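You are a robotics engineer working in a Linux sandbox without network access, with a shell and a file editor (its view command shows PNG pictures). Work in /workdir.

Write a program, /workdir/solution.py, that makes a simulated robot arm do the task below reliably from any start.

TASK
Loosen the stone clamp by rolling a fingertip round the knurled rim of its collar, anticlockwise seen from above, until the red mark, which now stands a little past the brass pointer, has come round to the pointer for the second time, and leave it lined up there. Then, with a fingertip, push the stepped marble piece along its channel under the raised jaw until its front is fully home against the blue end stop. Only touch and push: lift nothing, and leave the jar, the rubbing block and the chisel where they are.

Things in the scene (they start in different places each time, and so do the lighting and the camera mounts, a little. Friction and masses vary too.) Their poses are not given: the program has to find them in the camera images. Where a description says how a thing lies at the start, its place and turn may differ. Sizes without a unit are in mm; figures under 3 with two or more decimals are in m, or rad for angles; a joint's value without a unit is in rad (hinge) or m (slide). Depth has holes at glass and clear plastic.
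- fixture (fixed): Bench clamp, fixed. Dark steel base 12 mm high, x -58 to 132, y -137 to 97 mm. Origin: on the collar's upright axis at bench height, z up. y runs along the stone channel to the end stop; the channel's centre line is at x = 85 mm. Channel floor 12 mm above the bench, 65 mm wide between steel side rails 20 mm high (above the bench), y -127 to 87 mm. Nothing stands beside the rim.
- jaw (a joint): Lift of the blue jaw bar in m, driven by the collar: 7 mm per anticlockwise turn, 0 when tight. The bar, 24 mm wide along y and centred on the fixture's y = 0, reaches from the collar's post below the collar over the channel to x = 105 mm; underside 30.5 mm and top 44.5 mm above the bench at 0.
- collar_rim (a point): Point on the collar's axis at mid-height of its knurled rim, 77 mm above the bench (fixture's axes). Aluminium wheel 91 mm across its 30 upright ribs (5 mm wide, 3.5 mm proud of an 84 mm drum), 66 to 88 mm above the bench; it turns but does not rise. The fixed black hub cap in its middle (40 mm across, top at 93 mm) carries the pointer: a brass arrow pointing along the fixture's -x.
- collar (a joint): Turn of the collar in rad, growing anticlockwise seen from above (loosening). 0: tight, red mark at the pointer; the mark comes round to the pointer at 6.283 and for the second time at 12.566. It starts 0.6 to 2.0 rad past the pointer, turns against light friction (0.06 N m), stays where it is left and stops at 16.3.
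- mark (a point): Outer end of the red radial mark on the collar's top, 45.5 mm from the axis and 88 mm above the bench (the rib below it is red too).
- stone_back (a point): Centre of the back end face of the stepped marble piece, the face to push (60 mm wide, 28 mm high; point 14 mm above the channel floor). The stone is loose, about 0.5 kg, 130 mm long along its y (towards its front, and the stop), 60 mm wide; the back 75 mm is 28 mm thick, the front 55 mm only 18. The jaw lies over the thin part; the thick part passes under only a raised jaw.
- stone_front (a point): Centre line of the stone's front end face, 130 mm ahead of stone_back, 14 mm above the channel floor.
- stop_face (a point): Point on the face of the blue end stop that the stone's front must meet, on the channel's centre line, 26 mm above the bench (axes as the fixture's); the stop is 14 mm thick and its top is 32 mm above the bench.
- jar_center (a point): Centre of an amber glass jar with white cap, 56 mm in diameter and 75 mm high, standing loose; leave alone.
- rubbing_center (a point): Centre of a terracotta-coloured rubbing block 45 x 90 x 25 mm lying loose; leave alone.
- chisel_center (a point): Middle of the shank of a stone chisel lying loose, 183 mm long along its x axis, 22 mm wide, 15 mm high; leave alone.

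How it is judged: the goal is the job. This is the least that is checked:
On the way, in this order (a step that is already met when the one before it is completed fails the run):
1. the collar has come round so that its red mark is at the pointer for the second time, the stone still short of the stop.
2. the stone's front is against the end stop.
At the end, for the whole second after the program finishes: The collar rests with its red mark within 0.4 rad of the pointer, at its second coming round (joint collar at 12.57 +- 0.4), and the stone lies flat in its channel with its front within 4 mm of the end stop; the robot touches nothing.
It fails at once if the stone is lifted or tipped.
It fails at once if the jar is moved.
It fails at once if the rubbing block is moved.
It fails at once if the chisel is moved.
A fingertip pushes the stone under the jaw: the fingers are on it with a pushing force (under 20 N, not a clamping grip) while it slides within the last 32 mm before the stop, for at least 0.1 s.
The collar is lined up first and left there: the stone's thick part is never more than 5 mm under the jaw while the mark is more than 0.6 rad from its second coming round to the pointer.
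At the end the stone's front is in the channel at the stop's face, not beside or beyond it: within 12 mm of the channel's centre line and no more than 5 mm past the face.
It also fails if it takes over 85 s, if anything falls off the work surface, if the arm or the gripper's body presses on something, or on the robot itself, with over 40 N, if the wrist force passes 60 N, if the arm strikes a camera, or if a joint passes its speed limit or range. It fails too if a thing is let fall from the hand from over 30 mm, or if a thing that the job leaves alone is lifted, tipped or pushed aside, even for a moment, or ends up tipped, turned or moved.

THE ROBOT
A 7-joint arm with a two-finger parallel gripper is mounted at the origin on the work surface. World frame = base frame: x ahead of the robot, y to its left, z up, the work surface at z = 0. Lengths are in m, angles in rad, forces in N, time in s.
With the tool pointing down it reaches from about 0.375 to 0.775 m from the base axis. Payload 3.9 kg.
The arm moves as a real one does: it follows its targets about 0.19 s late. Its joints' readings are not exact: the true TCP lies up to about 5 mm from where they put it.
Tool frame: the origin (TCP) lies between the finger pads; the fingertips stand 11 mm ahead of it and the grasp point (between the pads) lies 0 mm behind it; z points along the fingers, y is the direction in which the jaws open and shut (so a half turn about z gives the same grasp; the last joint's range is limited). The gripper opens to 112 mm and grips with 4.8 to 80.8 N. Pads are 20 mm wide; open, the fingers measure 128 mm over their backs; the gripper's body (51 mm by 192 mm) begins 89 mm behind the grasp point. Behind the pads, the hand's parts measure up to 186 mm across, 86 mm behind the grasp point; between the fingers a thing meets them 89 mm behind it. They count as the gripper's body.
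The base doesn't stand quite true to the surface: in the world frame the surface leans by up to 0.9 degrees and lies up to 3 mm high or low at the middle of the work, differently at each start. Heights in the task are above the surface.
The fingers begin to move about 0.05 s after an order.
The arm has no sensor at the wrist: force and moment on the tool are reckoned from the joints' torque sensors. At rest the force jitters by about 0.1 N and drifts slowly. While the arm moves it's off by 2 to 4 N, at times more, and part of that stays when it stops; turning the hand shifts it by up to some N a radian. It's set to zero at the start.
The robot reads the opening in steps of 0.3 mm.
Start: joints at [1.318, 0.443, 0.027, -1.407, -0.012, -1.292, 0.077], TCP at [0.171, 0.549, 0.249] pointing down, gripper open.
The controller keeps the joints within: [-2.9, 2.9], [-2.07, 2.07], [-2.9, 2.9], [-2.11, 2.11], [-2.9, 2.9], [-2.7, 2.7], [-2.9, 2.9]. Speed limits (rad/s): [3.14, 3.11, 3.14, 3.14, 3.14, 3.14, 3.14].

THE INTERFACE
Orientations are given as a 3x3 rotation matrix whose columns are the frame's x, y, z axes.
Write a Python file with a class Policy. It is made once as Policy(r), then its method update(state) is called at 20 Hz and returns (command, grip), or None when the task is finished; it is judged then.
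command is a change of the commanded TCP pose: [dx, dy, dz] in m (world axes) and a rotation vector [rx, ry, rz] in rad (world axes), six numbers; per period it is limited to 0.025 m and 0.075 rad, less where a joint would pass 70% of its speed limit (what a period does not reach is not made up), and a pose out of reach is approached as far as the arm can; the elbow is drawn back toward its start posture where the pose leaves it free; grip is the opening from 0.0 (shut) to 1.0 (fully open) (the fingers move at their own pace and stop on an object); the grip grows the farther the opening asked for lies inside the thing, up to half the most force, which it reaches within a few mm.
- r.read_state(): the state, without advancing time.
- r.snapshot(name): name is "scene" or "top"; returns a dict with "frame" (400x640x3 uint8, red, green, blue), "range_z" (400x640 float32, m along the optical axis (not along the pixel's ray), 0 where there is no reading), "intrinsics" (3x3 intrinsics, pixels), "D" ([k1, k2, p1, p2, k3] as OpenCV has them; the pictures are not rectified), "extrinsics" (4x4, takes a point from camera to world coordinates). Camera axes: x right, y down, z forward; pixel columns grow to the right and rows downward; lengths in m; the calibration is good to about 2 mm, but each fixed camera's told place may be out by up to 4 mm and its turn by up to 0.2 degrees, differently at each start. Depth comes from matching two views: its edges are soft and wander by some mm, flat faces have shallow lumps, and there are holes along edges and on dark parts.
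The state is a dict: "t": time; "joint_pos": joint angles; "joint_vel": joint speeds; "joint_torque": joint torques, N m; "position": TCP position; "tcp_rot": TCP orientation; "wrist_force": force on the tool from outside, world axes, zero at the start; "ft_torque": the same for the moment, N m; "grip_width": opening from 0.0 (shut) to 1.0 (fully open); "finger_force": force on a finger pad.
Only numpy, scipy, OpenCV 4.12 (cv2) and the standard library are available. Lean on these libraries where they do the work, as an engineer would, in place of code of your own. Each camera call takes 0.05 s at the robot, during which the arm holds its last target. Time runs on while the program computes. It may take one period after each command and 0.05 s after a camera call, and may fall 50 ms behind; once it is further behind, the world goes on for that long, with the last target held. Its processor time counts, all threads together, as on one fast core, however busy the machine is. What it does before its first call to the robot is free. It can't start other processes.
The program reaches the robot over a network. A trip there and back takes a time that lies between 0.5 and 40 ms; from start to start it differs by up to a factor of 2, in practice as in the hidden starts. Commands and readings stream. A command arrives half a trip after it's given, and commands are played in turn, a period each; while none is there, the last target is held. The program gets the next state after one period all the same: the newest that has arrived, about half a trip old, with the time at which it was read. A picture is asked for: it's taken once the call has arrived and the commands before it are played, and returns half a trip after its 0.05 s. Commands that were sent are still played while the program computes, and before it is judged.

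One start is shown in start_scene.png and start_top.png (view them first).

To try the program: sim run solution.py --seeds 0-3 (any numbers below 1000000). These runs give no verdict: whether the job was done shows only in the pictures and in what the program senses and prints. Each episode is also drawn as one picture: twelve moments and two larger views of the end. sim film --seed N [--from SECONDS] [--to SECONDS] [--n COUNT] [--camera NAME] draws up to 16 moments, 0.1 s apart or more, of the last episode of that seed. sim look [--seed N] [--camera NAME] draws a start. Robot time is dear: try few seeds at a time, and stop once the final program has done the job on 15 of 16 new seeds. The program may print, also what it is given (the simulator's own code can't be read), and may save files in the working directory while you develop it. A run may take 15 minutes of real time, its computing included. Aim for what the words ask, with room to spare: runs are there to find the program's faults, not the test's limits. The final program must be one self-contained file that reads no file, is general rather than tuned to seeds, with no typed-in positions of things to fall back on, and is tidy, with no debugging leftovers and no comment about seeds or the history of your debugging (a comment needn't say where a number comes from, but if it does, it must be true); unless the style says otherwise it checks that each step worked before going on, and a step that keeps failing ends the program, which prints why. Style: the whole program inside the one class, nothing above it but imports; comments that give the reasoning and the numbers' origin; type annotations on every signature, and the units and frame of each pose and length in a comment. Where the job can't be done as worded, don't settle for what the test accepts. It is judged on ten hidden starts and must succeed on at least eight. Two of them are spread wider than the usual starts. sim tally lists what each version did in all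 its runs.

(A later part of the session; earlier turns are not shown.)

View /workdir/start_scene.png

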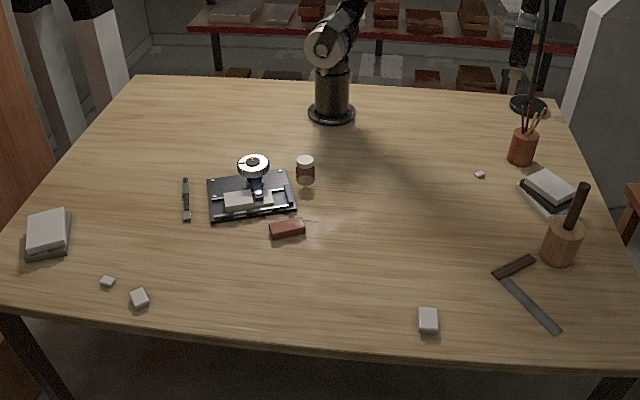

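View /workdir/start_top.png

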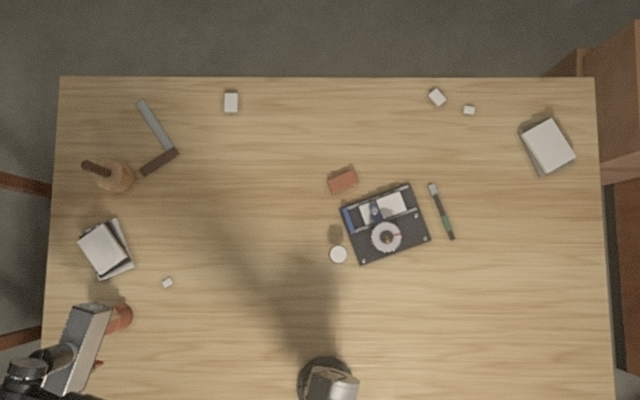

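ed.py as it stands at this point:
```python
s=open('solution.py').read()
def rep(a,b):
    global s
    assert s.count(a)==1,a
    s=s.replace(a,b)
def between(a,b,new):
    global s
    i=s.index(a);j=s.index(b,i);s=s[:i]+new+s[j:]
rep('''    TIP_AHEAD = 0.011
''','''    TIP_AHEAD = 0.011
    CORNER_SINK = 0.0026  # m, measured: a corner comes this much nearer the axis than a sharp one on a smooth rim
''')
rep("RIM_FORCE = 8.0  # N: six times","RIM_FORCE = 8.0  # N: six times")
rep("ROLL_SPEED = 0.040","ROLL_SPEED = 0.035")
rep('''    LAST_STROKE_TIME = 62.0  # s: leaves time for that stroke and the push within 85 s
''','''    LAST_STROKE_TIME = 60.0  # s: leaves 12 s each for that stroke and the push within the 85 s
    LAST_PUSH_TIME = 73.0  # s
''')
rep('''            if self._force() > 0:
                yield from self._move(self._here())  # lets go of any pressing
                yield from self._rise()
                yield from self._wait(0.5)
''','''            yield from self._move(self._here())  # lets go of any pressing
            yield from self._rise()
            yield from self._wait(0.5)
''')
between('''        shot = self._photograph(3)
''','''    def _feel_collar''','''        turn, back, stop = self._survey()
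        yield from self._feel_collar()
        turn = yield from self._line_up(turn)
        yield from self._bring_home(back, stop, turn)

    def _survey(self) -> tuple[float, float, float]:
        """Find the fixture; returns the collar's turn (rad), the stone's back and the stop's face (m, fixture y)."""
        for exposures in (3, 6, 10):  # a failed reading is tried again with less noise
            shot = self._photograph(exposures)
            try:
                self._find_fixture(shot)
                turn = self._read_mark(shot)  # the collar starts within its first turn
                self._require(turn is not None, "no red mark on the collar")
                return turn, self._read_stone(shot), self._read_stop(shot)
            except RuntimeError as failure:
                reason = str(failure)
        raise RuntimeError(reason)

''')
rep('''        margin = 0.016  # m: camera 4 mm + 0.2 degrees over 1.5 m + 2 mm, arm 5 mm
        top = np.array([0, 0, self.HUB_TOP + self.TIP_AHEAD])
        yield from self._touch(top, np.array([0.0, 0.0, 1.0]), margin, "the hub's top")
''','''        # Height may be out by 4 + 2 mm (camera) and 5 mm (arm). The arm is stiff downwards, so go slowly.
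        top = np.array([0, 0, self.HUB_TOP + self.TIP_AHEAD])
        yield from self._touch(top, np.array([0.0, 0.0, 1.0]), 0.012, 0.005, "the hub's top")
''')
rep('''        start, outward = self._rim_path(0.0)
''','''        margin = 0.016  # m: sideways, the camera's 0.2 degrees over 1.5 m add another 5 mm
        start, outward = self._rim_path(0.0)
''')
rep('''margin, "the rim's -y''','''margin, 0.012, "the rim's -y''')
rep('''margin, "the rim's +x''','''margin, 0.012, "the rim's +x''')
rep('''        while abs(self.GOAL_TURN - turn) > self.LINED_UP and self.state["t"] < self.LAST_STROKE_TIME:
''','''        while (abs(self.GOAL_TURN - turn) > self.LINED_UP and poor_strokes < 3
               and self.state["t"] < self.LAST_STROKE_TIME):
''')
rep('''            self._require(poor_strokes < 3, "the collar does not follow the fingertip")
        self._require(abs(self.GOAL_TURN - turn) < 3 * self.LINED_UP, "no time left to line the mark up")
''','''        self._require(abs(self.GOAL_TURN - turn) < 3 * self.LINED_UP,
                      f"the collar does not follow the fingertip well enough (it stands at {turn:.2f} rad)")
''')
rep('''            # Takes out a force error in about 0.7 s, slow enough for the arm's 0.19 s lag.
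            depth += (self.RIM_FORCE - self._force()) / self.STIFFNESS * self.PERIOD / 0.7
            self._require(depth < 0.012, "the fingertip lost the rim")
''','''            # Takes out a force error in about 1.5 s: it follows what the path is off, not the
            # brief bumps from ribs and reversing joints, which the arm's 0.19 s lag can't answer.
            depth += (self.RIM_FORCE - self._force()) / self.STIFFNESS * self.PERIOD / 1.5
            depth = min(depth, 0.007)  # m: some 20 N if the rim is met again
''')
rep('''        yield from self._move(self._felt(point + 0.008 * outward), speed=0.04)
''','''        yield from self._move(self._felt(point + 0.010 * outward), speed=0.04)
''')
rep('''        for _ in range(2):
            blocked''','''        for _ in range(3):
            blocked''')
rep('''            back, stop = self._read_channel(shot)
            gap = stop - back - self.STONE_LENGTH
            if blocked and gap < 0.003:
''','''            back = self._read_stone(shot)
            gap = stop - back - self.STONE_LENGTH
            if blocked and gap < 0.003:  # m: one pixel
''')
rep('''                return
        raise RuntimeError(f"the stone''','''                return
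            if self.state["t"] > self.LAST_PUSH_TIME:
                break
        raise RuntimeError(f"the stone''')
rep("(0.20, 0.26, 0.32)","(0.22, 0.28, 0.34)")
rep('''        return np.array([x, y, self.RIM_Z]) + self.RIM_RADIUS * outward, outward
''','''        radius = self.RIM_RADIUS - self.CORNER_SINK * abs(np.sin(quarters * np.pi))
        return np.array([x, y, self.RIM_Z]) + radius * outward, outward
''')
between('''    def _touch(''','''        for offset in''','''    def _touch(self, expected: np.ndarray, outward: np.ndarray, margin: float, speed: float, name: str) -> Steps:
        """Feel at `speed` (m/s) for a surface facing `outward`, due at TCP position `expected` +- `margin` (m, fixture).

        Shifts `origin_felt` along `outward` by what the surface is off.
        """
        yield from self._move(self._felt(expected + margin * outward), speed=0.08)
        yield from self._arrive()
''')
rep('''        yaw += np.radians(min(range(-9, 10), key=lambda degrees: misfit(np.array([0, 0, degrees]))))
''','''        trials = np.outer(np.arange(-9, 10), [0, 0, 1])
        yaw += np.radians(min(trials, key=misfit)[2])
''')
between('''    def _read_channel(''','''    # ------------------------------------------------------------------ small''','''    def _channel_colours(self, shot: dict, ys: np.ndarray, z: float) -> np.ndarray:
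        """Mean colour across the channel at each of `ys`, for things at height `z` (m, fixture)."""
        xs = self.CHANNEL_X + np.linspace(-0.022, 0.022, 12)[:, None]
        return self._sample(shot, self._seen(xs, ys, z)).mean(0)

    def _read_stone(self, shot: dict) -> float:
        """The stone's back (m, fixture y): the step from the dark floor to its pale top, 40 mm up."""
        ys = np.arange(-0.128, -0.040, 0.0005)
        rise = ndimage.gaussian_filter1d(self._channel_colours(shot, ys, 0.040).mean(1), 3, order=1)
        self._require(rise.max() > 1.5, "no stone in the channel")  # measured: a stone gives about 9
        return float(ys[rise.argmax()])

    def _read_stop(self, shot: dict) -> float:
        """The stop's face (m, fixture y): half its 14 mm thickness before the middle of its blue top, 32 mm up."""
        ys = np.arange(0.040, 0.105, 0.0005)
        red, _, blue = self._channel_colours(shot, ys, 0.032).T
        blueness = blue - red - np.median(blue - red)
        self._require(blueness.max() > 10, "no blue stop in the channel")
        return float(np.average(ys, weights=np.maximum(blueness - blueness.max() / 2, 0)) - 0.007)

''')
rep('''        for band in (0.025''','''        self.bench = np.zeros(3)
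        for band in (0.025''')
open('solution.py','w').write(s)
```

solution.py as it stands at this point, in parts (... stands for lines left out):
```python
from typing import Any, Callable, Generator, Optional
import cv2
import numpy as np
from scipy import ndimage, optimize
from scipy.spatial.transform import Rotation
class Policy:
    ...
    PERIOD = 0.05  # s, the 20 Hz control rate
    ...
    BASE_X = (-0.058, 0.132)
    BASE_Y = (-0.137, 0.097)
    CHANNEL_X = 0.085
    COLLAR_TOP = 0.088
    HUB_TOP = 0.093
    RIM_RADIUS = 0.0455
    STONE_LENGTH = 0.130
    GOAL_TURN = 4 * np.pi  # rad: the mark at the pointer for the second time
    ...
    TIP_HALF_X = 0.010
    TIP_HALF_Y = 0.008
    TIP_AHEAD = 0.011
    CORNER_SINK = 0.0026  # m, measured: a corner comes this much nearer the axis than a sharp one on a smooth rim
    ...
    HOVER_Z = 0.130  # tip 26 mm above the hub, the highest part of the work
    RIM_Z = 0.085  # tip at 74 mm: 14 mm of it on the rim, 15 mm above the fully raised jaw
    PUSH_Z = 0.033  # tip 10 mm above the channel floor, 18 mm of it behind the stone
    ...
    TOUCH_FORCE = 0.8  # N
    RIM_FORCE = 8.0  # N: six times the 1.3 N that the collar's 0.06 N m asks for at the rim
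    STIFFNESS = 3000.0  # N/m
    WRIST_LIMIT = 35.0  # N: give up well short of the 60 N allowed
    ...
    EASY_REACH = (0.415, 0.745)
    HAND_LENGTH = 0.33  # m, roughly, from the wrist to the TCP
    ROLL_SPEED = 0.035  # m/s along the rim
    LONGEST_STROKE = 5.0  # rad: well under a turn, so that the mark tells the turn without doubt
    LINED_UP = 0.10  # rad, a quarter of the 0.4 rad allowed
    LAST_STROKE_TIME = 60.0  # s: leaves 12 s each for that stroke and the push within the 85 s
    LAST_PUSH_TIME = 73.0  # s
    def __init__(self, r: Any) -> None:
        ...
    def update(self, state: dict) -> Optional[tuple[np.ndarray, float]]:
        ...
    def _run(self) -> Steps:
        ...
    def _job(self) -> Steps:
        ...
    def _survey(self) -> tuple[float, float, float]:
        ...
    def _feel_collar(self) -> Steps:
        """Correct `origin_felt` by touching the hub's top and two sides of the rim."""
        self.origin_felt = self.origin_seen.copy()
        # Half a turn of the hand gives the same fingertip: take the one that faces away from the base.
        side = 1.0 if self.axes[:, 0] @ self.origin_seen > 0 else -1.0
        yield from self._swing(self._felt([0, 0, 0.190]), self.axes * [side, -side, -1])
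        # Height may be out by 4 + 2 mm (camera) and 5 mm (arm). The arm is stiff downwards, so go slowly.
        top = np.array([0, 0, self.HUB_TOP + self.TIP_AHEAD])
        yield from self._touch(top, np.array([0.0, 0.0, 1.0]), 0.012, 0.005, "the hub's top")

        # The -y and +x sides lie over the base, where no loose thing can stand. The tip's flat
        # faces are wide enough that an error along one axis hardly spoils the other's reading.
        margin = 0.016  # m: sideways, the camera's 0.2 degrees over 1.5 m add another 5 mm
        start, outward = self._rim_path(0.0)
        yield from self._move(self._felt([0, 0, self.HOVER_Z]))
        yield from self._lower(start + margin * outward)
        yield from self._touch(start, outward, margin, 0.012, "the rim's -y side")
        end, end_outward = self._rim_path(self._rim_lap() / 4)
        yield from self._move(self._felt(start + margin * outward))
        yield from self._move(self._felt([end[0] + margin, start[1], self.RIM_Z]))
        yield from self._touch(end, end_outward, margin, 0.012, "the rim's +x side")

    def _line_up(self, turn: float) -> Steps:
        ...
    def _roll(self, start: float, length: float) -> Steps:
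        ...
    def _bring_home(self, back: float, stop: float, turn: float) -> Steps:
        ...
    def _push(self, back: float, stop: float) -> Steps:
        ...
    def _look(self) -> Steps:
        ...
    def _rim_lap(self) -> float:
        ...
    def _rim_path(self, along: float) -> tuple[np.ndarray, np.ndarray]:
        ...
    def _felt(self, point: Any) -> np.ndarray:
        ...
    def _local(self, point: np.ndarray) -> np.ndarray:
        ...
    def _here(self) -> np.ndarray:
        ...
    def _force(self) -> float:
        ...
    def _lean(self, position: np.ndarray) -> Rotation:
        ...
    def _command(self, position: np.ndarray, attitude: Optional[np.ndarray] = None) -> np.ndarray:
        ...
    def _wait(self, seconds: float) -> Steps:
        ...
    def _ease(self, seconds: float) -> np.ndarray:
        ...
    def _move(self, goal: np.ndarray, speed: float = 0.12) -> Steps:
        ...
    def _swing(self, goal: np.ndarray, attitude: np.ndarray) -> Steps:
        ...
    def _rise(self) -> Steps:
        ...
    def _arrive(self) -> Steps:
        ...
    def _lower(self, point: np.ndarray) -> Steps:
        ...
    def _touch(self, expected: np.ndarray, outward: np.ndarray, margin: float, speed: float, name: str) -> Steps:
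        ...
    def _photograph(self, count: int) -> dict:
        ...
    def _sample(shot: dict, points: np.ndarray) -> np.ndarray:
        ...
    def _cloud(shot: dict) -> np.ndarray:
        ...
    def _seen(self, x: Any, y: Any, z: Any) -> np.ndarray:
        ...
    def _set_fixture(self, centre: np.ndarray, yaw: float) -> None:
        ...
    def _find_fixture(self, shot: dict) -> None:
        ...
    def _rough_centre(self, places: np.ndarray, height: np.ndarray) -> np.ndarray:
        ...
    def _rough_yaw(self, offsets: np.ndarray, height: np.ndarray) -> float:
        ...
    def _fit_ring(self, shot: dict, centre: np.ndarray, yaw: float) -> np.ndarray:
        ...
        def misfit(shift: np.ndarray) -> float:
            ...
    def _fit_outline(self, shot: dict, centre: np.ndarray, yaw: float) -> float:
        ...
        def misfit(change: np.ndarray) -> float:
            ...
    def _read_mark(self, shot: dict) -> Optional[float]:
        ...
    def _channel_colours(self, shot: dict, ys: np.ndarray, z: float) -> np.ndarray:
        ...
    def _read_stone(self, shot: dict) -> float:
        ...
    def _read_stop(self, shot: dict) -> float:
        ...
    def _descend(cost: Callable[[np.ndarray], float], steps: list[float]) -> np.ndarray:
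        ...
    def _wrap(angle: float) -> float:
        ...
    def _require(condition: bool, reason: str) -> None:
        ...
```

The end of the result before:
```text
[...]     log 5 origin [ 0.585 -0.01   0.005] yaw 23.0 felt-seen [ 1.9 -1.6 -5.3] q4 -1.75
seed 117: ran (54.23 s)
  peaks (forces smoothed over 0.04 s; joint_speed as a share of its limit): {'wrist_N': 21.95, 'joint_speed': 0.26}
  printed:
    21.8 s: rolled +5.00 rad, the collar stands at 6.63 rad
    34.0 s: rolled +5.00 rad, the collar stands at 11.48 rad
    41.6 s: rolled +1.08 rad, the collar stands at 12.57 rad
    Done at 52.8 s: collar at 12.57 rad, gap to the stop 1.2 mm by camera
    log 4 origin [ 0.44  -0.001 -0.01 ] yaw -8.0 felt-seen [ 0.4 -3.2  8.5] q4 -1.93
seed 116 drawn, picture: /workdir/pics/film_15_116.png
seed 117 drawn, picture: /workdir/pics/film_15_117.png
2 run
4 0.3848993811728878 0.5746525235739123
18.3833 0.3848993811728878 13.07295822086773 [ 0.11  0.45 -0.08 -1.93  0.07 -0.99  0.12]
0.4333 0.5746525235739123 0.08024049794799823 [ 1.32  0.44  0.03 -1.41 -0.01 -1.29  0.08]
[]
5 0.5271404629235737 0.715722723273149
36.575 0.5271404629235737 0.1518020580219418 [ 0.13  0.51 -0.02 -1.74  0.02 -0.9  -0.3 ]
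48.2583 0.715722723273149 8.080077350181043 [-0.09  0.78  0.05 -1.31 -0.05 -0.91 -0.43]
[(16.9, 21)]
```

```bash
cd /workdir; cat > ed3.py <<'E'
exec(open('ed.py').read().split("rep('''    TIP_AHEAD")[0])
rep('''        self.origin_felt = self.origin_seen.copy()
''','''        # The bench is the world's z = 0 to within about 6 mm; the camera's depth can be out by more.
        self.origin_felt = self.origin_seen * [1, 1, 0]
''')
rep("# Height may be out by 4 + 2 mm (camera) and 5 mm (arm). The arm is stiff downwards, so go slowly.",
    "# The arm's own 5 mm make that 11 mm to allow for. It is stiff downwards, so go slowly.")
rep("# m: sideways, the camera's 0.2 degrees over 1.5 m add another 5 mm","# m: camera 4 mm + 2 mm + 0.2 degrees over 1.5 m, arm 5 mm")
rep('''        """Correct `origin_felt` by touching the hub's top and two sides of the rim."""
''','''        """Set `origin_felt` by touching the hub's top and two sides of the rim."""
''')
rep('''        top = np.array([0, 0, self.HUB_TOP''','''        top = np.array([0, 0, self.HUB_TOP''')
rep("# The arm's own 5 mm make that 11 mm to allow for. It is stiff downwards, so go slowly.",
    "# Allow 12 mm for the bench's and the arm's errors, and go slowly: the arm is stiff downwards.")
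open('solution.py','w').write(s)
E
python3 ed3.py; sed -n 1,300p solution.py; sim run solution.py --seeds 200-205
```

```text
from typing import Any, Callable, Generator, Optional

import cv2
import numpy as np
from scipy import ndimage, optimize
from scipy.spatial.transform import Rotation


class Policy:
    """Rolls the clamp's collar open with a fingertip, then pushes the stone home.

    The shut fingers serve as one fingertip, upright and square to the fixture. The top camera
    finds the fixture and reads the mark. Camera and arm can disagree by a centimetre, so three
    touches on the collar tell where the fixture is in the arm's own readings.

    Frames: "world" is the robot's base frame. "Fixture" has its origin on the collar's axis at
    bench height, x towards the channel, y along the channel to the stop, z up.
    The steps are generators that yield one command per control period.
    """

    Steps = Generator[np.ndarray, None, Any]
    PERIOD = 0.05  # s, the 20 Hz control rate

    # From the task's description (m, fixture frame).
    BASE_X = (-0.058, 0.132)
    BASE_Y = (-0.137, 0.097)
    CHANNEL_X = 0.085
    COLLAR_TOP = 0.088
    HUB_TOP = 0.093
    RIM_RADIUS = 0.0455
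    STONE_LENGTH = 0.130
    GOAL_TURN = 4 * np.pi  # rad: the mark at the pointer for the second time

    # The shut fingertip (m, tool frame): pads 20 mm wide, each finger (128 - 112) / 2 mm thick.
    TIP_HALF_X = 0.010
    TIP_HALF_Y = 0.008
    TIP_AHEAD = 0.011
    CORNER_SINK = 0.0026  # m, measured: a corner comes this much nearer the axis than a sharp one on a smooth rim

    # Heights of the TCP (m, fixture frame).
    HOVER_Z = 0.130  # tip 26 mm above the hub, the highest part of the work
    RIM_Z = 0.085  # tip at 74 mm: 14 mm of it on the rim, 15 mm above the fully raised jaw
    PUSH_Z = 0.033  # tip 10 mm above the channel floor, 18 mm of it behind the stone

    # Contact is judged by the pad's force, which reads zero in free air, whereas the wrist's
    # estimate wanders by some N. Measured: the pad reads half the force on the shut fingertip,
    # and the arm gives way sideways at about 3 N per mm.
    TOUCH_FORCE = 0.8  # N
    RIM_FORCE = 8.0  # N: six times the 1.3 N that the collar's 0.06 N m asks for at the rim
    STIFFNESS = 3000.0  # N/m
    WRIST_LIMIT = 35.0  # N: give up well short of the 60 N allowed

    # Distances from the base axis (m) between which the upright hand has reach to spare. Measured:
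    # at rim height the elbow is 0.03 rad from its limit at 0.40 m; the far limit is given as 0.775 m.
    EASY_REACH = (0.415, 0.745)
    HAND_LENGTH = 0.33  # m, roughly, from the wrist to the TCP

    ROLL_SPEED = 0.035  # m/s along the rim
    LONGEST_STROKE = 5.0  # rad: well under a turn, so that the mark tells the turn without doubt
    LINED_UP = 0.10  # rad, a quarter of the 0.4 rad allowed
    LAST_STROKE_TIME = 60.0  # s: leaves 12 s each for that stroke and the push within the 85 s
    LAST_PUSH_TIME = 73.0  # s

    def __init__(self, r: Any) -> None:
        """Start from the arm's present pose; the work itself is done in `update`."""
        self.robot = r
        self.state = r.read_state()
        self.target = np.array(self.state["position"])  # commanded TCP position (m, world)
        self.attitude = np.array(self.state["tcp_rot"])  # commanded TCP orientation before `_lean` (world)
        self.bench = np.zeros(3)  # the bench's plane z = a x + b y + c (m, world)
        self.axes = np.eye(3)  # the fixture's axes (columns, world)
        self.origin_seen = np.zeros(3)  # the fixture's origin by the camera (m, world)
        self.origin_felt = np.zeros(3)  # the same by the arm's readings (m, world)
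        self.steps = self._run()

    def update(self, state: dict) -> Optional[tuple[np.ndarray, float]]:
        """The next change of pose (m and rad, world), fingers shut; None when finished."""
        self.state = state
        command = next(self.steps, None)
        return None if command is None else (command, 0.0)

    # ------------------------------------------------------------------ the job

    def _run(self) -> Steps:
        """Do the job; if a step fails, say why and take the fingertip off the work."""
        try:
            for command in self._job():
                yield command
                self._require(np.linalg.norm(self.state["wrist_force"]) < self.WRIST_LIMIT,
                              "the hand met something hard")
        except RuntimeError as failure:
            print(f"Stopped at {self.state['t']:.1f} s: {failure}")
            yield from self._move(self._here())  # lets go of any pressing
            yield from self._rise()
            yield from self._wait(0.5)

    def _job(self) -> Steps:
        """Find the fixture, line the collar up, push the stone home."""
        turn, back, stop = self._survey()
        yield from self._feel_collar()
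        turn = yield from self._line_up(turn)
        yield from self._bring_home(back, stop, turn)

    def _survey(self) -> tuple[float, float, float]:
        """Find the fixture; returns the collar's turn (rad), the stone's back and the stop's face (m, fixture y)."""
        for exposures in (3, 6, 10):  # a failed reading is tried again with less noise
            shot = self._photograph(exposures)
            try:
                self._find_fixture(shot)
                turn = self._read_mark(shot)  # the collar starts within its first turn
                self._require(turn is not None, "no red mark on the collar")
                return turn, self._read_stone(shot), self._read_stop(shot)
            except RuntimeError as failure:
                reason = str(failure)
        raise RuntimeError(reason)

    def _feel_collar(self) -> Steps:
        """Set `origin_felt` by touching the hub's top and two sides of the rim."""
        # The bench is the world's z = 0 to within about 6 mm; the camera's depth can be out by more.
        self.origin_felt = self.origin_seen * [1, 1, 0]
        # Half a turn of the hand gives the same fingertip: take the one that faces away from the base.
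        side = 1.0 if self.axes[:, 0] @ self.origin_seen > 0 else -1.0
        yield from self._swing(self._felt([0, 0, 0.190]), self.axes * [side, -side, -1])
        # Allow 12 mm for the bench's and the arm's errors, and go slowly: the arm is stiff downwards.
        top = np.array([0, 0, self.HUB_TOP + self.TIP_AHEAD])
        yield from self._touch(top, np.array([0.0, 0.0, 1.0]), 0.012, 0.005, "the hub's top")

        # The -y and +x sides lie over the base, where no loose thing can stand. The tip's flat
        # faces are wide enough that an error along one axis hardly spoils the other's reading.
        margin = 0.016  # m: camera 4 mm + 2 mm + 0.2 degrees over 1.5 m, arm 5 mm
        start, outward = self._rim_path(0.0)
        yield from self._move(self._felt([0, 0, self.HOVER_Z]))
        yield from self._lower(start + margin * outward)
        yield from self._touch(start, outward, margin, 0.012, "the rim's -y side")
        end, end_outward = self._rim_path(self._rim_lap() / 4)
        yield from self._move(self._felt(start + margin * outward))
        yield from self._move(self._felt([end[0] + margin, start[1], self.RIM_Z]))
        yield from self._touch(end, end_outward, margin, 0.012, "the rim's +x side")

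    def _line_up(self, turn: float) -> Steps:
        """Roll the collar from `turn` (rad) to the goal in strokes, reading the mark after each."""
        start = self._rim_lap() / 4  # m along the rim path: where the last touch left the tip
        poor_strokes = 0
        while (abs(self.GOAL_TURN - turn) > self.LINED_UP and poor_strokes < 3
               and self.state["t"] < self.LAST_STROKE_TIME):
            left = self.GOAL_TURN - turn
            # A long stroke stops a tenth short, so that a short, more exact one ends the turning.
            stroke = left if abs(left) < 2.5 else min(0.9 * left, self.LONGEST_STROKE)
            if self._local(self.target)[2] > self.COLLAR_TOP + self.TIP_AHEAD:
                # Short strokes are centred on the tip's flat side, which meets the ribs like a rack.
                start = -np.clip(stroke * self.RIM_RADIUS / 2, -self.TIP_HALF_X, self.TIP_HALF_X)
                point, outward = self._rim_path(start)
                yield from self._lower(point + 0.008 * outward)
            yield from self._roll(start, stroke * self.RIM_RADIUS)
            _, mark = yield from self._look()
            # The collar turned by something between nothing and the stroke: unwrap about the middle.
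            turned = stroke / 2 + self._wrap(mark - turn - stroke / 2)
            turn += turned
            print(f"{self.state['t']:.1f} s: rolled {stroke:+.2f} rad, the collar stands at {turn:.2f} rad")
            poor_strokes += turned / stroke < 0.3
        self._require(abs(self.GOAL_TURN - turn) < 3 * self.LINED_UP,
                      f"the collar does not follow the fingertip well enough (it stands at {turn:.2f} rad)")
        return turn

    def _roll(self, start: float, length: float) -> Steps:
        """Press on the rim at `start`, roll along it for `length` (m along the rim path), let go."""
        depth = self.RIM_FORCE / self.STIFFNESS  # m by which the target lies inside the rim
        point, outward = self._rim_path(start)
        yield from self._move(self._felt(point - depth * outward), speed=0.03)
        yield from self._wait(0.25)
        ramp = 0.4  # s to gather speed, and to lose it
        periods = int((abs(length) / self.ROLL_SPEED + ramp) / self.PERIOD) + 4
        times = (np.arange(periods) + 0.5) * self.PERIOD
        pace = np.minimum(np.minimum(times, times[::-1]), ramp)
        for along in start + length * np.cumsum(pace) / pace.sum():
            # Takes out a force error in about 1.5 s: it follows what the path is off, not the
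            # brief bumps from ribs and reversing joints, which the arm's 0.19 s lag can't answer.
            depth += (self.RIM_FORCE - self._force()) / self.STIFFNESS * self.PERIOD / 1.5
            depth = min(depth, 0.007)  # m: some 20 N if the rim is met again
            point, outward = self._rim_path(along)
            yield self._command(self._felt(point - depth * outward))
        yield from self._wait(0.3)
        # Straight out from the rim, so that the tip leaves the ribs without dragging them.
        yield from self._move(self._felt(point + 0.010 * outward), speed=0.04)

    def _bring_home(self, back: float, stop: float, turn: float) -> Steps:
        """Push the stone's back from `back` until its front meets `stop` (m, fixture y); check by camera."""
        for _ in range(3):
            blocked = yield from self._push(back, stop)
            shot, mark = yield from self._look()
            turn += self._wrap(mark - turn)
            self._require(abs(self.GOAL_TURN - turn) < 3 * self.LINED_UP, "the mark has left the pointer")
            back = self._read_stone(shot)
            gap = stop - back - self.STONE_LENGTH
            if blocked and gap < 0.003:  # m: one pixel
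                print(f"Done at {self.state['t']:.1f} s: collar at {turn:.2f} rad, "
                      f"gap to the stop {1000 * gap:.1f} mm by camera")
                return
            if self.state["t"] > self.LAST_PUSH_TIME:
                break
        raise RuntimeError(f"the stone will not come firmly home (gap {1000 * gap:.0f} mm)")

    def _push(self, back: float, stop: float) -> Steps:
        """Push from behind `back` towards `stop` (m, fixture y); True if the stone was felt to stop."""
        home = stop - self.STONE_LENGTH - self.TIP_HALF_Y  # the TCP's y with the stone home
        point = np.array([self.CHANNEL_X, back - self.TIP_HALF_Y - 0.010, self.PUSH_Z])
        yield from self._lower(point)
        # Sliding 0.5 kg takes at most some 6 N, so 10 N means a stop. The arm's lag adds
        # 0.6 N for each mm/s: at 7 mm/s near the end, the push stays well under 20 N.
        while self._force() < 10.0 and point[1] < home + 0.012:
            point[1] += (0.016 if point[1] < home - 0.004 else 0.007) * self.PERIOD
            yield self._command(self._felt(point))
        yield from self._wait(0.3)
        blocked = self._force() > 8.0
        point[1] = self._local(self._here())[1] - 0.008
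        yield from self._move(self._felt(point), speed=0.04)
        return blocked

    def _look(self) -> Steps:
        """Swing the arm out of the top camera's view; returns the picture and the mark's angle (rad)."""
        yield from self._rise()
        above = self._felt([0, 0, 0.160])
        # To the left, since the wrist's motor sticks out on that side; farther if the mark is hidden.
        for aside in (0.22, 0.28, 0.34):  # m round the base axis
            swing = Rotation.from_rotvec([0, 0, aside / np.hypot(*above[:2])])
            yield from self._swing(swing.apply(above), self.attitude)
            yield from self._wait(0.15)
            shot = self._photograph(2)
            mark = self._read_mark(shot)
            if mark is not None:
                return shot, mark
        raise RuntimeError("the red mark can't be seen")

    def _rim_lap(self) -> float:
        """Length (m) of one lap of the rim path."""
        return 2 * np.pi * self.RIM_RADIUS + 4 * (self.TIP_HALF_X + self.TIP_HALF_Y)

    def _rim_path(self, along: float) -> tuple[np.ndarray, np.ndarray]:
        """TCP position (m, fixture) with the tip just on the rim, and the outward direction there.

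        `along` (m) runs anticlockwise from the rim's -y side. The hand does not turn, so its
        oblong tip rolls on the rim: a flat side passes like a rack, then a corner carries the
        rim through a quarter turn. Either way the collar turns by path length over rim radius.
        """
        a, b, arc = self.TIP_HALF_X, self.TIP_HALF_Y, np.pi / 2 * self.RIM_RADIUS
        knots = np.cumsum([0, a, arc, 2 * b, arc, 2 * a, arc, 2 * b, arc, a])
        x, y, quarters = (np.interp(along % knots[-1], knots, values) for values in (
            [0, a, a, a, a, -a, -a, -a, -a, 0],
            [-b, -b, -b, b, b, b, b, -b, -b, -b],
            [-1, -1, 0, 0, 1, 1, 2, 2, 3, 3]))
        outward = np.array([np.cos(quarters * np.pi / 2), np.sin(quarters * np.pi / 2), 0.0])
        radius = self.RIM_RADIUS - self.CORNER_SINK * abs(np.sin(quarters * np.pi))
        return np.array([x, y, self.RIM_Z]) + radius * outward, outward

    # ------------------------------------------------------------------ moving

    def _felt(self, point: Any) -> np.ndarray:
        """A point (m, fixture) as the arm has it (m, world)."""
        return self.origin_felt + self.axes @ point

    def _local(self, point: np.ndarray) -> np.ndarray:
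        """A point as the arm has it (m, world) in the fixture's frame (m)."""
        return (point - self.origin_felt) @ self.axes

    def _here(self) -> np.ndarray:
        """The TCP's position as read (m, world)."""
        return np.array(self.state["position"])

    def _force(self) -> float:
        """Force (N) on the shut fingertip."""
        return 2.0 * self.state["finger_force"]

    def _lean(self, position: np.ndarray) -> Rotation:
        """Tilt of the hand (world) that keeps the wrist within easy reach with the TCP at `position` (m, world)."""
        radius = np.hypot(*position[:2])
        excess = np.clip(radius, *self.EASY_REACH) - radius
        return Rotation.from_rotvec(np.cross([0, 0, 1], position) / radius * excess / self.HAND_LENGTH)

    def _command(self, position: np.ndarray, attitude: Optional[np.ndarray] = None) -> np.ndarray:
        """The change that takes the commanded pose to `position` (m, world) and `attitude` (world)."""
        attitude = self.attitude if attitude is None else attitude
        turn = self._lean(position) * Rotation.from_matrix(attitude @ self.attitude.T) * self._lean(self.target).inv()
        change = np.append(position - self.target, turn.as_rotvec())
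        self.target, self.attitude = position, attitude
        return change

    def _wait(self, seconds: float) -> Steps:
        """Hold the commanded pose."""
        for _ in range(round(seconds / self.PERIOD)):
            yield np.zeros(6)

    def _ease(self, seconds: float) -> np.ndarray:
        """Share of a move done after each period, from rest to rest; its peak speed is 1.5 times the mean."""
        share = np.linspace(0, 1, int(seconds / self.PERIOD) + 2)[1:]
        return share * share * (3 - 2 * share)

    def _move(self, goal: np.ndarray, speed: float = 0.12) -> Steps:
        """Straight move to `goal` (m, world) at a mean `speed` (m/s)."""
        start = self.target
        for share in self._ease(max(np.linalg.norm(goal - start) / speed, 0.25)):
seed 200: ran (59.03 s)
  peaks (forces smoothed over 0.04 s; joint_speed as a share of its limit): {'wrist_N': 15.64, 'joint_speed': 0.18}
  printed:
    25.4 s: rolled +5.00 rad, the collar stands at 5.39 rad
    37.5 s: rolled +5.00 rad, the collar stands at 10.26 rad
    46.5 s: rolled +2.30 rad, the collar stands at 12.51 rad
    Done at 57.6 s: collar at 12.51 rad, gap to the stop -0.7 mm by camera
seed 201: ran (58.01 s, 0.07 s of it while the program computed)
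  peaks (forces smoothed over 0.04 s; joint_speed as a share of its limit): {'wrist_N': 15.43, 'joint_speed': 0.2}
  printed:
    25.8 s: rolled +5.00 rad, the collar stands at 6.68 rad
    38.0 s: rolled +5.00 rad, the collar stands at 11.50 rad
    45.6 s: rolled +1.06 rad, the collar stands at 12.60 rad
    Done at 56.6 s: collar at 12.60 rad, gap to the stop -0.0 mm by camera
seed 202: ran (59.45 s, 0.07 s of it while the program computed)
  peaks (forces smoothed over 0.04 s; joint_speed as a share of its limit): {'wrist_N': 15.17, 'joint_speed': 0.2}
  printed:
    26.2 s: rolled +5.00 rad, the collar stands at 5.62 rad
    38.5 s: rolled +5.00 rad, the collar stands at 10.45 rad
    47.1 s: rolled +2.11 rad, the collar stands at 12.51 rad
    Done at 58.0 s: collar at 12.51 rad, gap to the stop 0.5 mm by camera
seed 203: ran (56.25 s)
  peaks (forces smoothed over 0.04 s; joint_speed as a share of its limit): {'wrist_N': 16.57, 'joint_speed': 0.18}
  printed:
    24.3 s: rolled +5.00 rad, the collar stands at 6.49 rad
    36.4 s: rolled +5.00 rad, the collar stands at 11.31 rad
    44.2 s: rolled +1.26 rad, the collar stands at 12.57 rad
    Done at 54.8 s: collar at 12.57 rad, gap to the stop -0.3 mm by camera
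seed 204: ran (58.51 s, 0.05 s of it while the program computed)
  peaks (forces smoothed over 0.04 s; joint_speed as a share of its limit): {'wrist_N': 21.73, 'joint_speed': 0.19}
  printed:
    25.2 s: rolled +5.00 rad, the collar stands at 6.02 rad
    37.3 s: rolled +5.00 rad, the collar stands at 10.87 rad
    45.6 s: rolled +1.69 rad, the collar stands at 12.58 rad
    Done at 57.1 s: collar at 12.58 rad, gap to the stop -0.1 mm by camera
seed 205: ran (58.54 s, 0.1 s of it while the program computed)
  peaks (forces smoothed over 0.04 s; joint_speed as a share of its limit): {'wrist_N': 18.66, 'joint_speed': 0.22}
  printed:
    24.9 s: rolled +5.00 rad, the collar stands at 5.60 rad
    37.0 s: rolled +5.00 rad, the collar stands at 10.45 rad
    45.7 s: rolled +2.11 rad, the collar stands at 12.55 rad
    Done at 57.1 s: collar at 12.55 rad, gap to the stop -0.5 mm by camera
seed 200 drawn, picture: /workdir/pics/film_21_200.png
seed 201 drawn, picture: /workdir/pics/film_21_201.png
seed 202 drawn, picture: /workdir/pics/film_21_202.png
seed 203 drawn, picture: /workdir/pics/film_21_203.png
seed 204 drawn, picture: /workdir/pics/film_21_204.png
seed 205 drawn, picture: /workdir/pics/film_21_205.png
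6 run
```

```bash
cd /workdir; sim run solution.py --seeds 206-215 | grep -v drawn; sim tally; python3 - <<'E'
import cv2,glob,numpy as np
I=[]
for s in range(200,216):
    f=sorted(glob.glob(f'/workdir/pics/film_*_{s}.png'))[-1];im=cv2.imread(f)
    t=im[675:,:600];b=t.astype(int);m=((b[...,0]-b[...,2])>25).astype(np.float32);m[:110]=0;m[:,:150]=0;m[:,480:]=0;m[330:]=0
    y,x=np.unravel_index(cv2.GaussianBlur(m,(0,0),14).argmax(),m.shape)
    c=cv2.resize(t[y-55:y+85,x-70:x+100],None,fx=2.3,fy=2.3,interpolation=cv2.INTER_CUBIC);cv2.putText(c,str(s),(5,18),0,.6,(0,0,0),2);I.append(c)
cv2.imwrite('/workdir/b.png',np.vstack([np.hstack(I[i:i+4]) for i in range(0,16,4)]))
E
```

View /workdir/b.png

```text
seed 206: ran (58.73 s, 0.08 s of it while the program computed)
  peaks (forces smoothed over 0.04 s; joint_speed as a share of its limit): {'wrist_N': 18.32, 'joint_speed': 0.23}
  printed:
    25.9 s: rolled +5.00 rad, the collar stands at 6.27 rad
    38.0 s: rolled +5.00 rad, the collar stands at 11.10 rad
    46.0 s: rolled +1.47 rad, the collar stands at 12.58 rad
    Done at 57.3 s: collar at 12.58 rad, gap to the stop -0.2 mm by camera
seed 207: ran (57.08 s, 0.09 s of it while the program computed)
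  peaks (forces smoothed over 0.04 s; joint_speed as a share of its limit): {'wrist_N': 16.78, 'joint_speed': 0.21}
  printed:
    24.2 s: rolled +5.00 rad, the collar stands at 5.81 rad
    36.3 s: rolled +5.00 rad, the collar stands at 10.66 rad
    44.8 s: rolled +1.90 rad, the collar stands at 12.53 rad
    Done at 55.7 s: collar at 12.53 rad, gap to the stop 0.0 mm by camera
seed 208: ran (58.1 s, 0.08 s of it while the program computed)
  peaks (forces smoothed over 0.04 s; joint_speed as a share of its limit): {'wrist_N': 25.94, 'joint_speed': 0.18}
  printed:
    24.7 s: rolled +5.00 rad, the collar stands at 5.38 rad
    36.8 s: rolled +5.00 rad, the collar stands at 10.23 rad
    45.8 s: rolled +2.34 rad, the collar stands at 12.55 rad
    Done at 56.7 s: collar at 12.55 rad, gap to the stop 0.7 mm by camera
seed 209: ran (58.18 s)
  peaks (forces smoothed over 0.04 s; joint_speed as a share of its limit): {'wrist_N': 16.18, 'joint_speed': 0.19}
  printed:
    25.0 s: rolled +5.00 rad, the collar stands at 5.59 rad
    37.0 s: rolled +5.00 rad, the collar stands at 10.45 rad
    45.7 s: rolled +2.11 rad, the collar stands at 12.51 rad
    Done at 56.8 s: collar at 12.51 rad, gap to the stop -0.5 mm by camera
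seed 210: ran (57.49 s, 0.07 s of it while the program computed)
  peaks (forces smoothed over 0.04 s; joint_speed as a share of its limit): {'wrist_N': 18.71, 'joint_speed': 0.25}
  printed:
    25.6 s: rolled +5.00 rad, the collar stands at 6.84 rad
    38.0 s: rolled +5.00 rad, the collar stands at 11.64 rad
    45.4 s: rolled +0.93 rad, the collar stands at 12.64 rad
    Done at 56.1 s: collar at 12.64 rad, gap to the stop 0.1 mm by camera
seed 211: ran (57.3 s, 0.1 s of it while the program computed)
  peaks (forces smoothed over 0.04 s; joint_speed as a share of its limit): {'wrist_N': 19.51, 'joint_speed': 0.24}
  printed:
    24.6 s: rolled +5.00 rad, the collar stands at 5.62 rad
    36.8 s: rolled +5.00 rad, the collar stands at 10.44 rad
    45.6 s: rolled +2.13 rad, the collar stands at 12.57 rad
    Done at 55.9 s: collar at 12.57 rad, gap to the stop -0.1 mm by camera
seed 212: ran (58.71 s, 0.09 s of it while the program computed)
  peaks (forces smoothed over 0.04 s; joint_speed as a share of its limit): {'wrist_N': 24.82, 'joint_speed': 0.23}
  printed:
    25.4 s: rolled +5.00 rad, the collar stands at 5.81 rad
    37.7 s: rolled +5.00 rad, the collar stands at 10.68 rad
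    46.1 s: rolled +1.88 rad, the collar stands at 12.51 rad
    Done at 57.3 s: collar at 12.51 rad, gap to the stop 0.5 mm by camera
seed 213: ran (56.6 s, 0.07 s of it while the program computed)
  peaks (forces smoothed over 0.04 s; joint_speed as a share of its limit): {'wrist_N': 22.91, 'joint_speed': 0.18}
  printed:
    24.1 s: rolled +5.00 rad, the collar stands at 6.04 rad
    36.2 s: rolled +5.00 rad, the collar stands at 10.87 rad
    44.5 s: rolled +1.69 rad, the collar stands at 12.58 rad
    Done at 55.2 s: collar at 12.58 rad, gap to the stop -1.0 mm by camera
seed 214: ran (56.84 s, 0.07 s of it while the program computed)
  peaks (forces smoothed over 0.04 s; joint_speed as a share of its limit): {'wrist_N': 19.8, 'joint_speed': 0.23}
  printed:
    24.6 s: rolled +5.00 rad, the collar stands at 6.25 rad
    36.9 s: rolled +5.00 rad, the collar stands at 11.08 rad
    44.9 s: rolled +1.48 rad, the collar stands at 12.55 rad
    Done at 55.4 s: collar at 12.55 rad, gap to the stop -1.4 mm by camera
seed 215: ran (57.76 s, 0.08 s of it while the program computed)
  peaks (forces smoothed over 0.04 s; joint_speed as a share of its limit): {'wrist_N': 21.87, 'joint_speed': 0.23}
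  printed:
    25.1 s: rolled +5.00 rad, the collar stands at 6.42 rad
    37.4 s: rolled +5.00 rad, the collar stands at 11.29 rad
    45.1 s: rolled +1.27 rad, the collar stands at 12.57 rad
    Done at 56.3 s: collar at 12.57 rad, gap to the stop 1.2 mm by camera
10 run
version 1, probe.py: 8 runs, on seeds 0-7; peak wrist force 0 N, highest fall 0 mm, largest shift of a thing to be left alone 0 mm
version 2, e1.py: 1 runs, on seeds 1; peak wrist force 15 N, highest fall 0 mm, largest shift of a thing to be left alone 0 mm
version 3, dev.py: 1 runs, on seeds 1; peak wrist force 27 N, highest fall 0 mm, largest shift of a thing to be left alone 0 mm
version 4, dev.py: 3 runs, on seeds 4-6; peak wrist force 23 N, highest fall 0 mm, largest shift of a thing to be left alone 0 mm
version 5, dev.py: 2 runs, on seeds 116-117; peak wrist force 22 N, highest fall 0 mm, largest shift of a thing to be left alone 0 mm
version 6, solution.py as it stands: 16 runs, on seeds 200-215; peak wrist force 26 N, highest fall 0 mm, largest shift of a thing to be left alone 0 mm
Traceback (most recent call last):
  File "<stdin>", line 7, in <module>
cv2.error: OpenCV(4.12.0) /io/opencv/modules/imgproc/src/resize.cpp:4208: error: (-215:Assertion failed) !ssize.empty() in function 'resize'
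```

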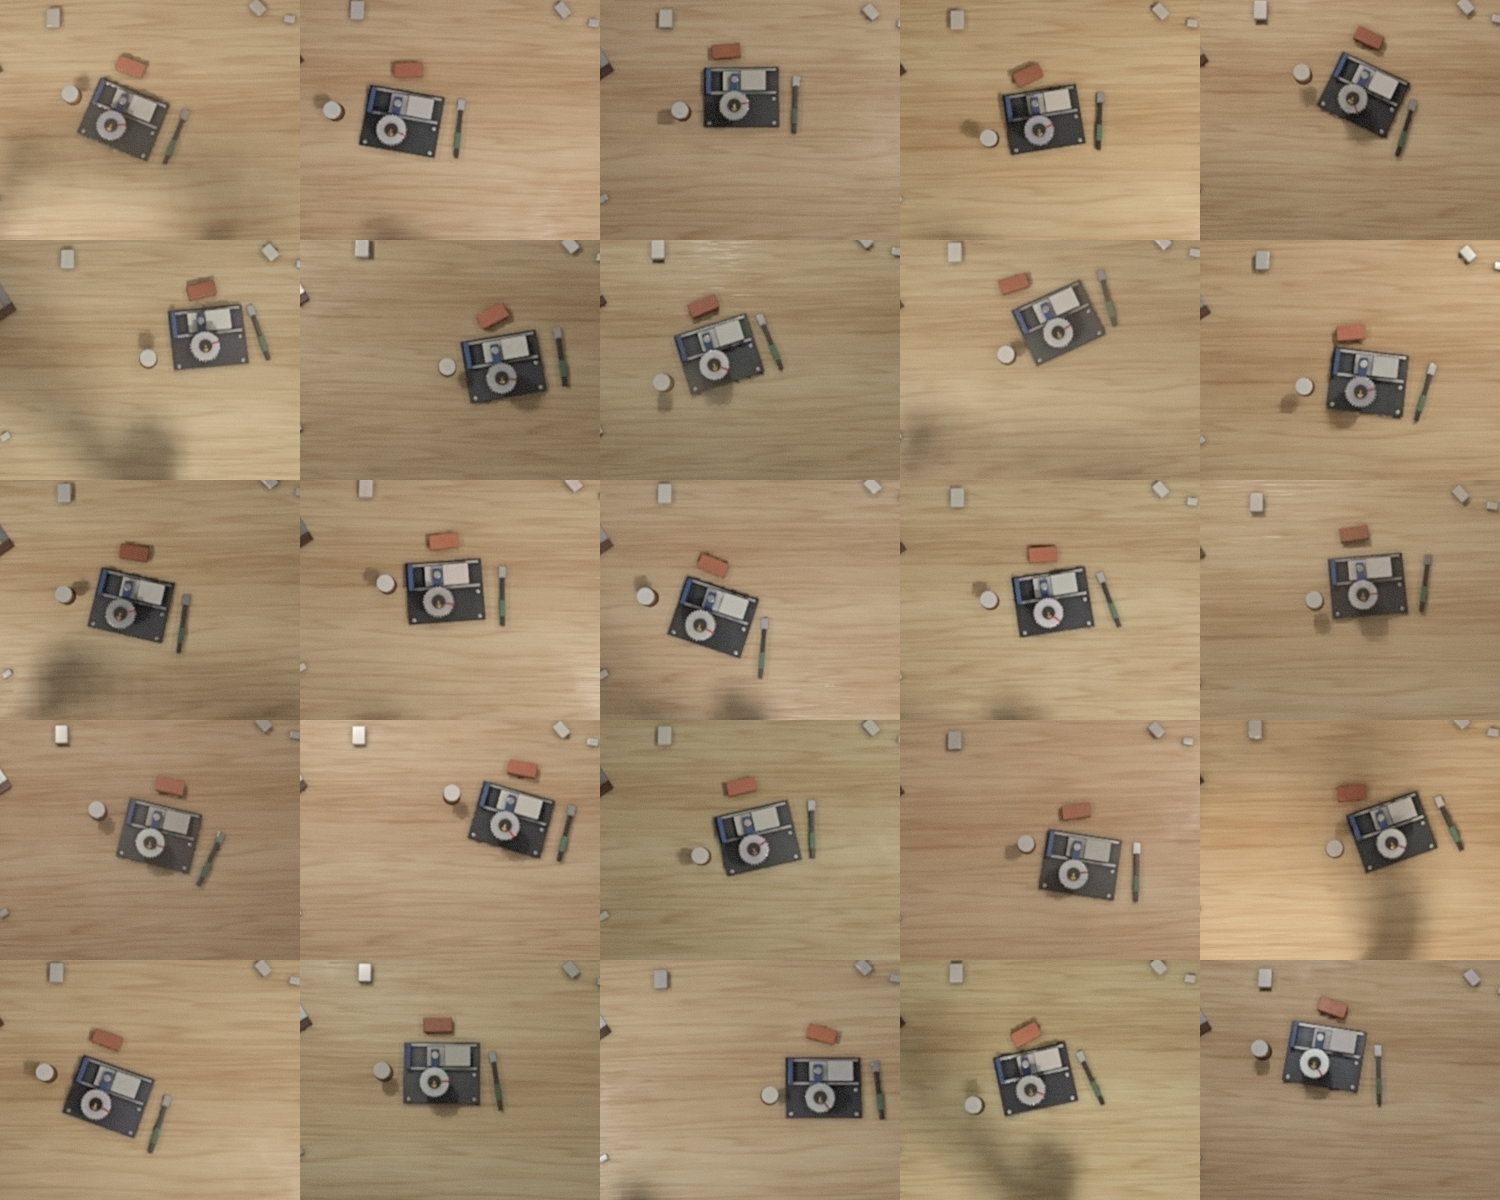

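```bash
cd /workdir; python3 - <<'E'
import cv2,glob,numpy as np
I=[]
for s in range(200,216):
    im=cv2.imread(sorted(glob.glob(f'/workdir/pics/film_*_{s}.png'))[-1])
    c=cv2.resize(im[825:1015,170:430],None,fx=1.7,fy=1.7,interpolation=cv2.INTER_CUBIC);cv2.putText(c,str(s),(5,18),0,.6,(0,0,0),2);I.append(c)
cv2.imwrite('/workdir/ends.png',np.vstack([np.hstack(I[i:i+4]) for i in range(0,16,4)]))
E
grep -n -i -E "dbg|seed|pickle|open\(|lambda" solution.py
```

View /workdir/ends.png

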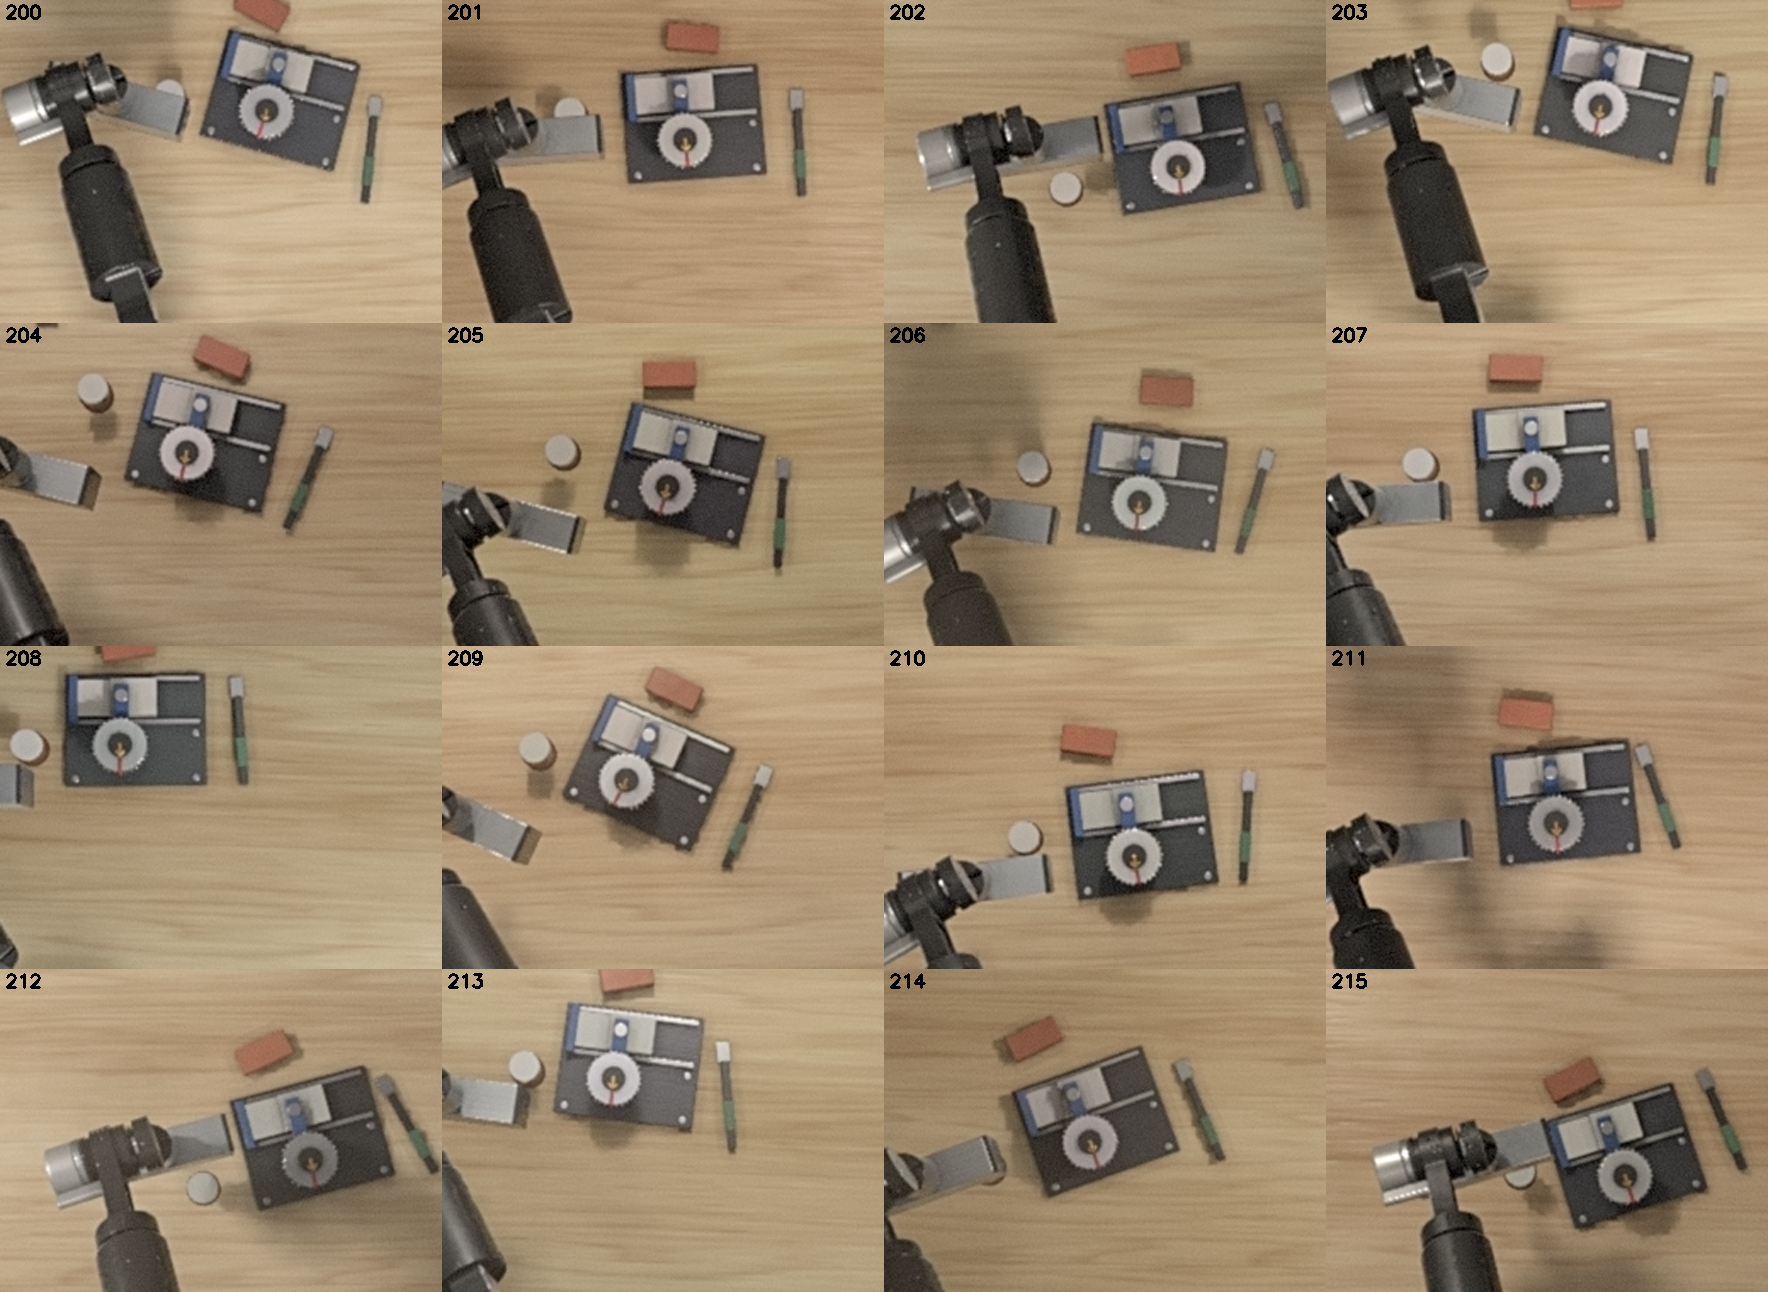

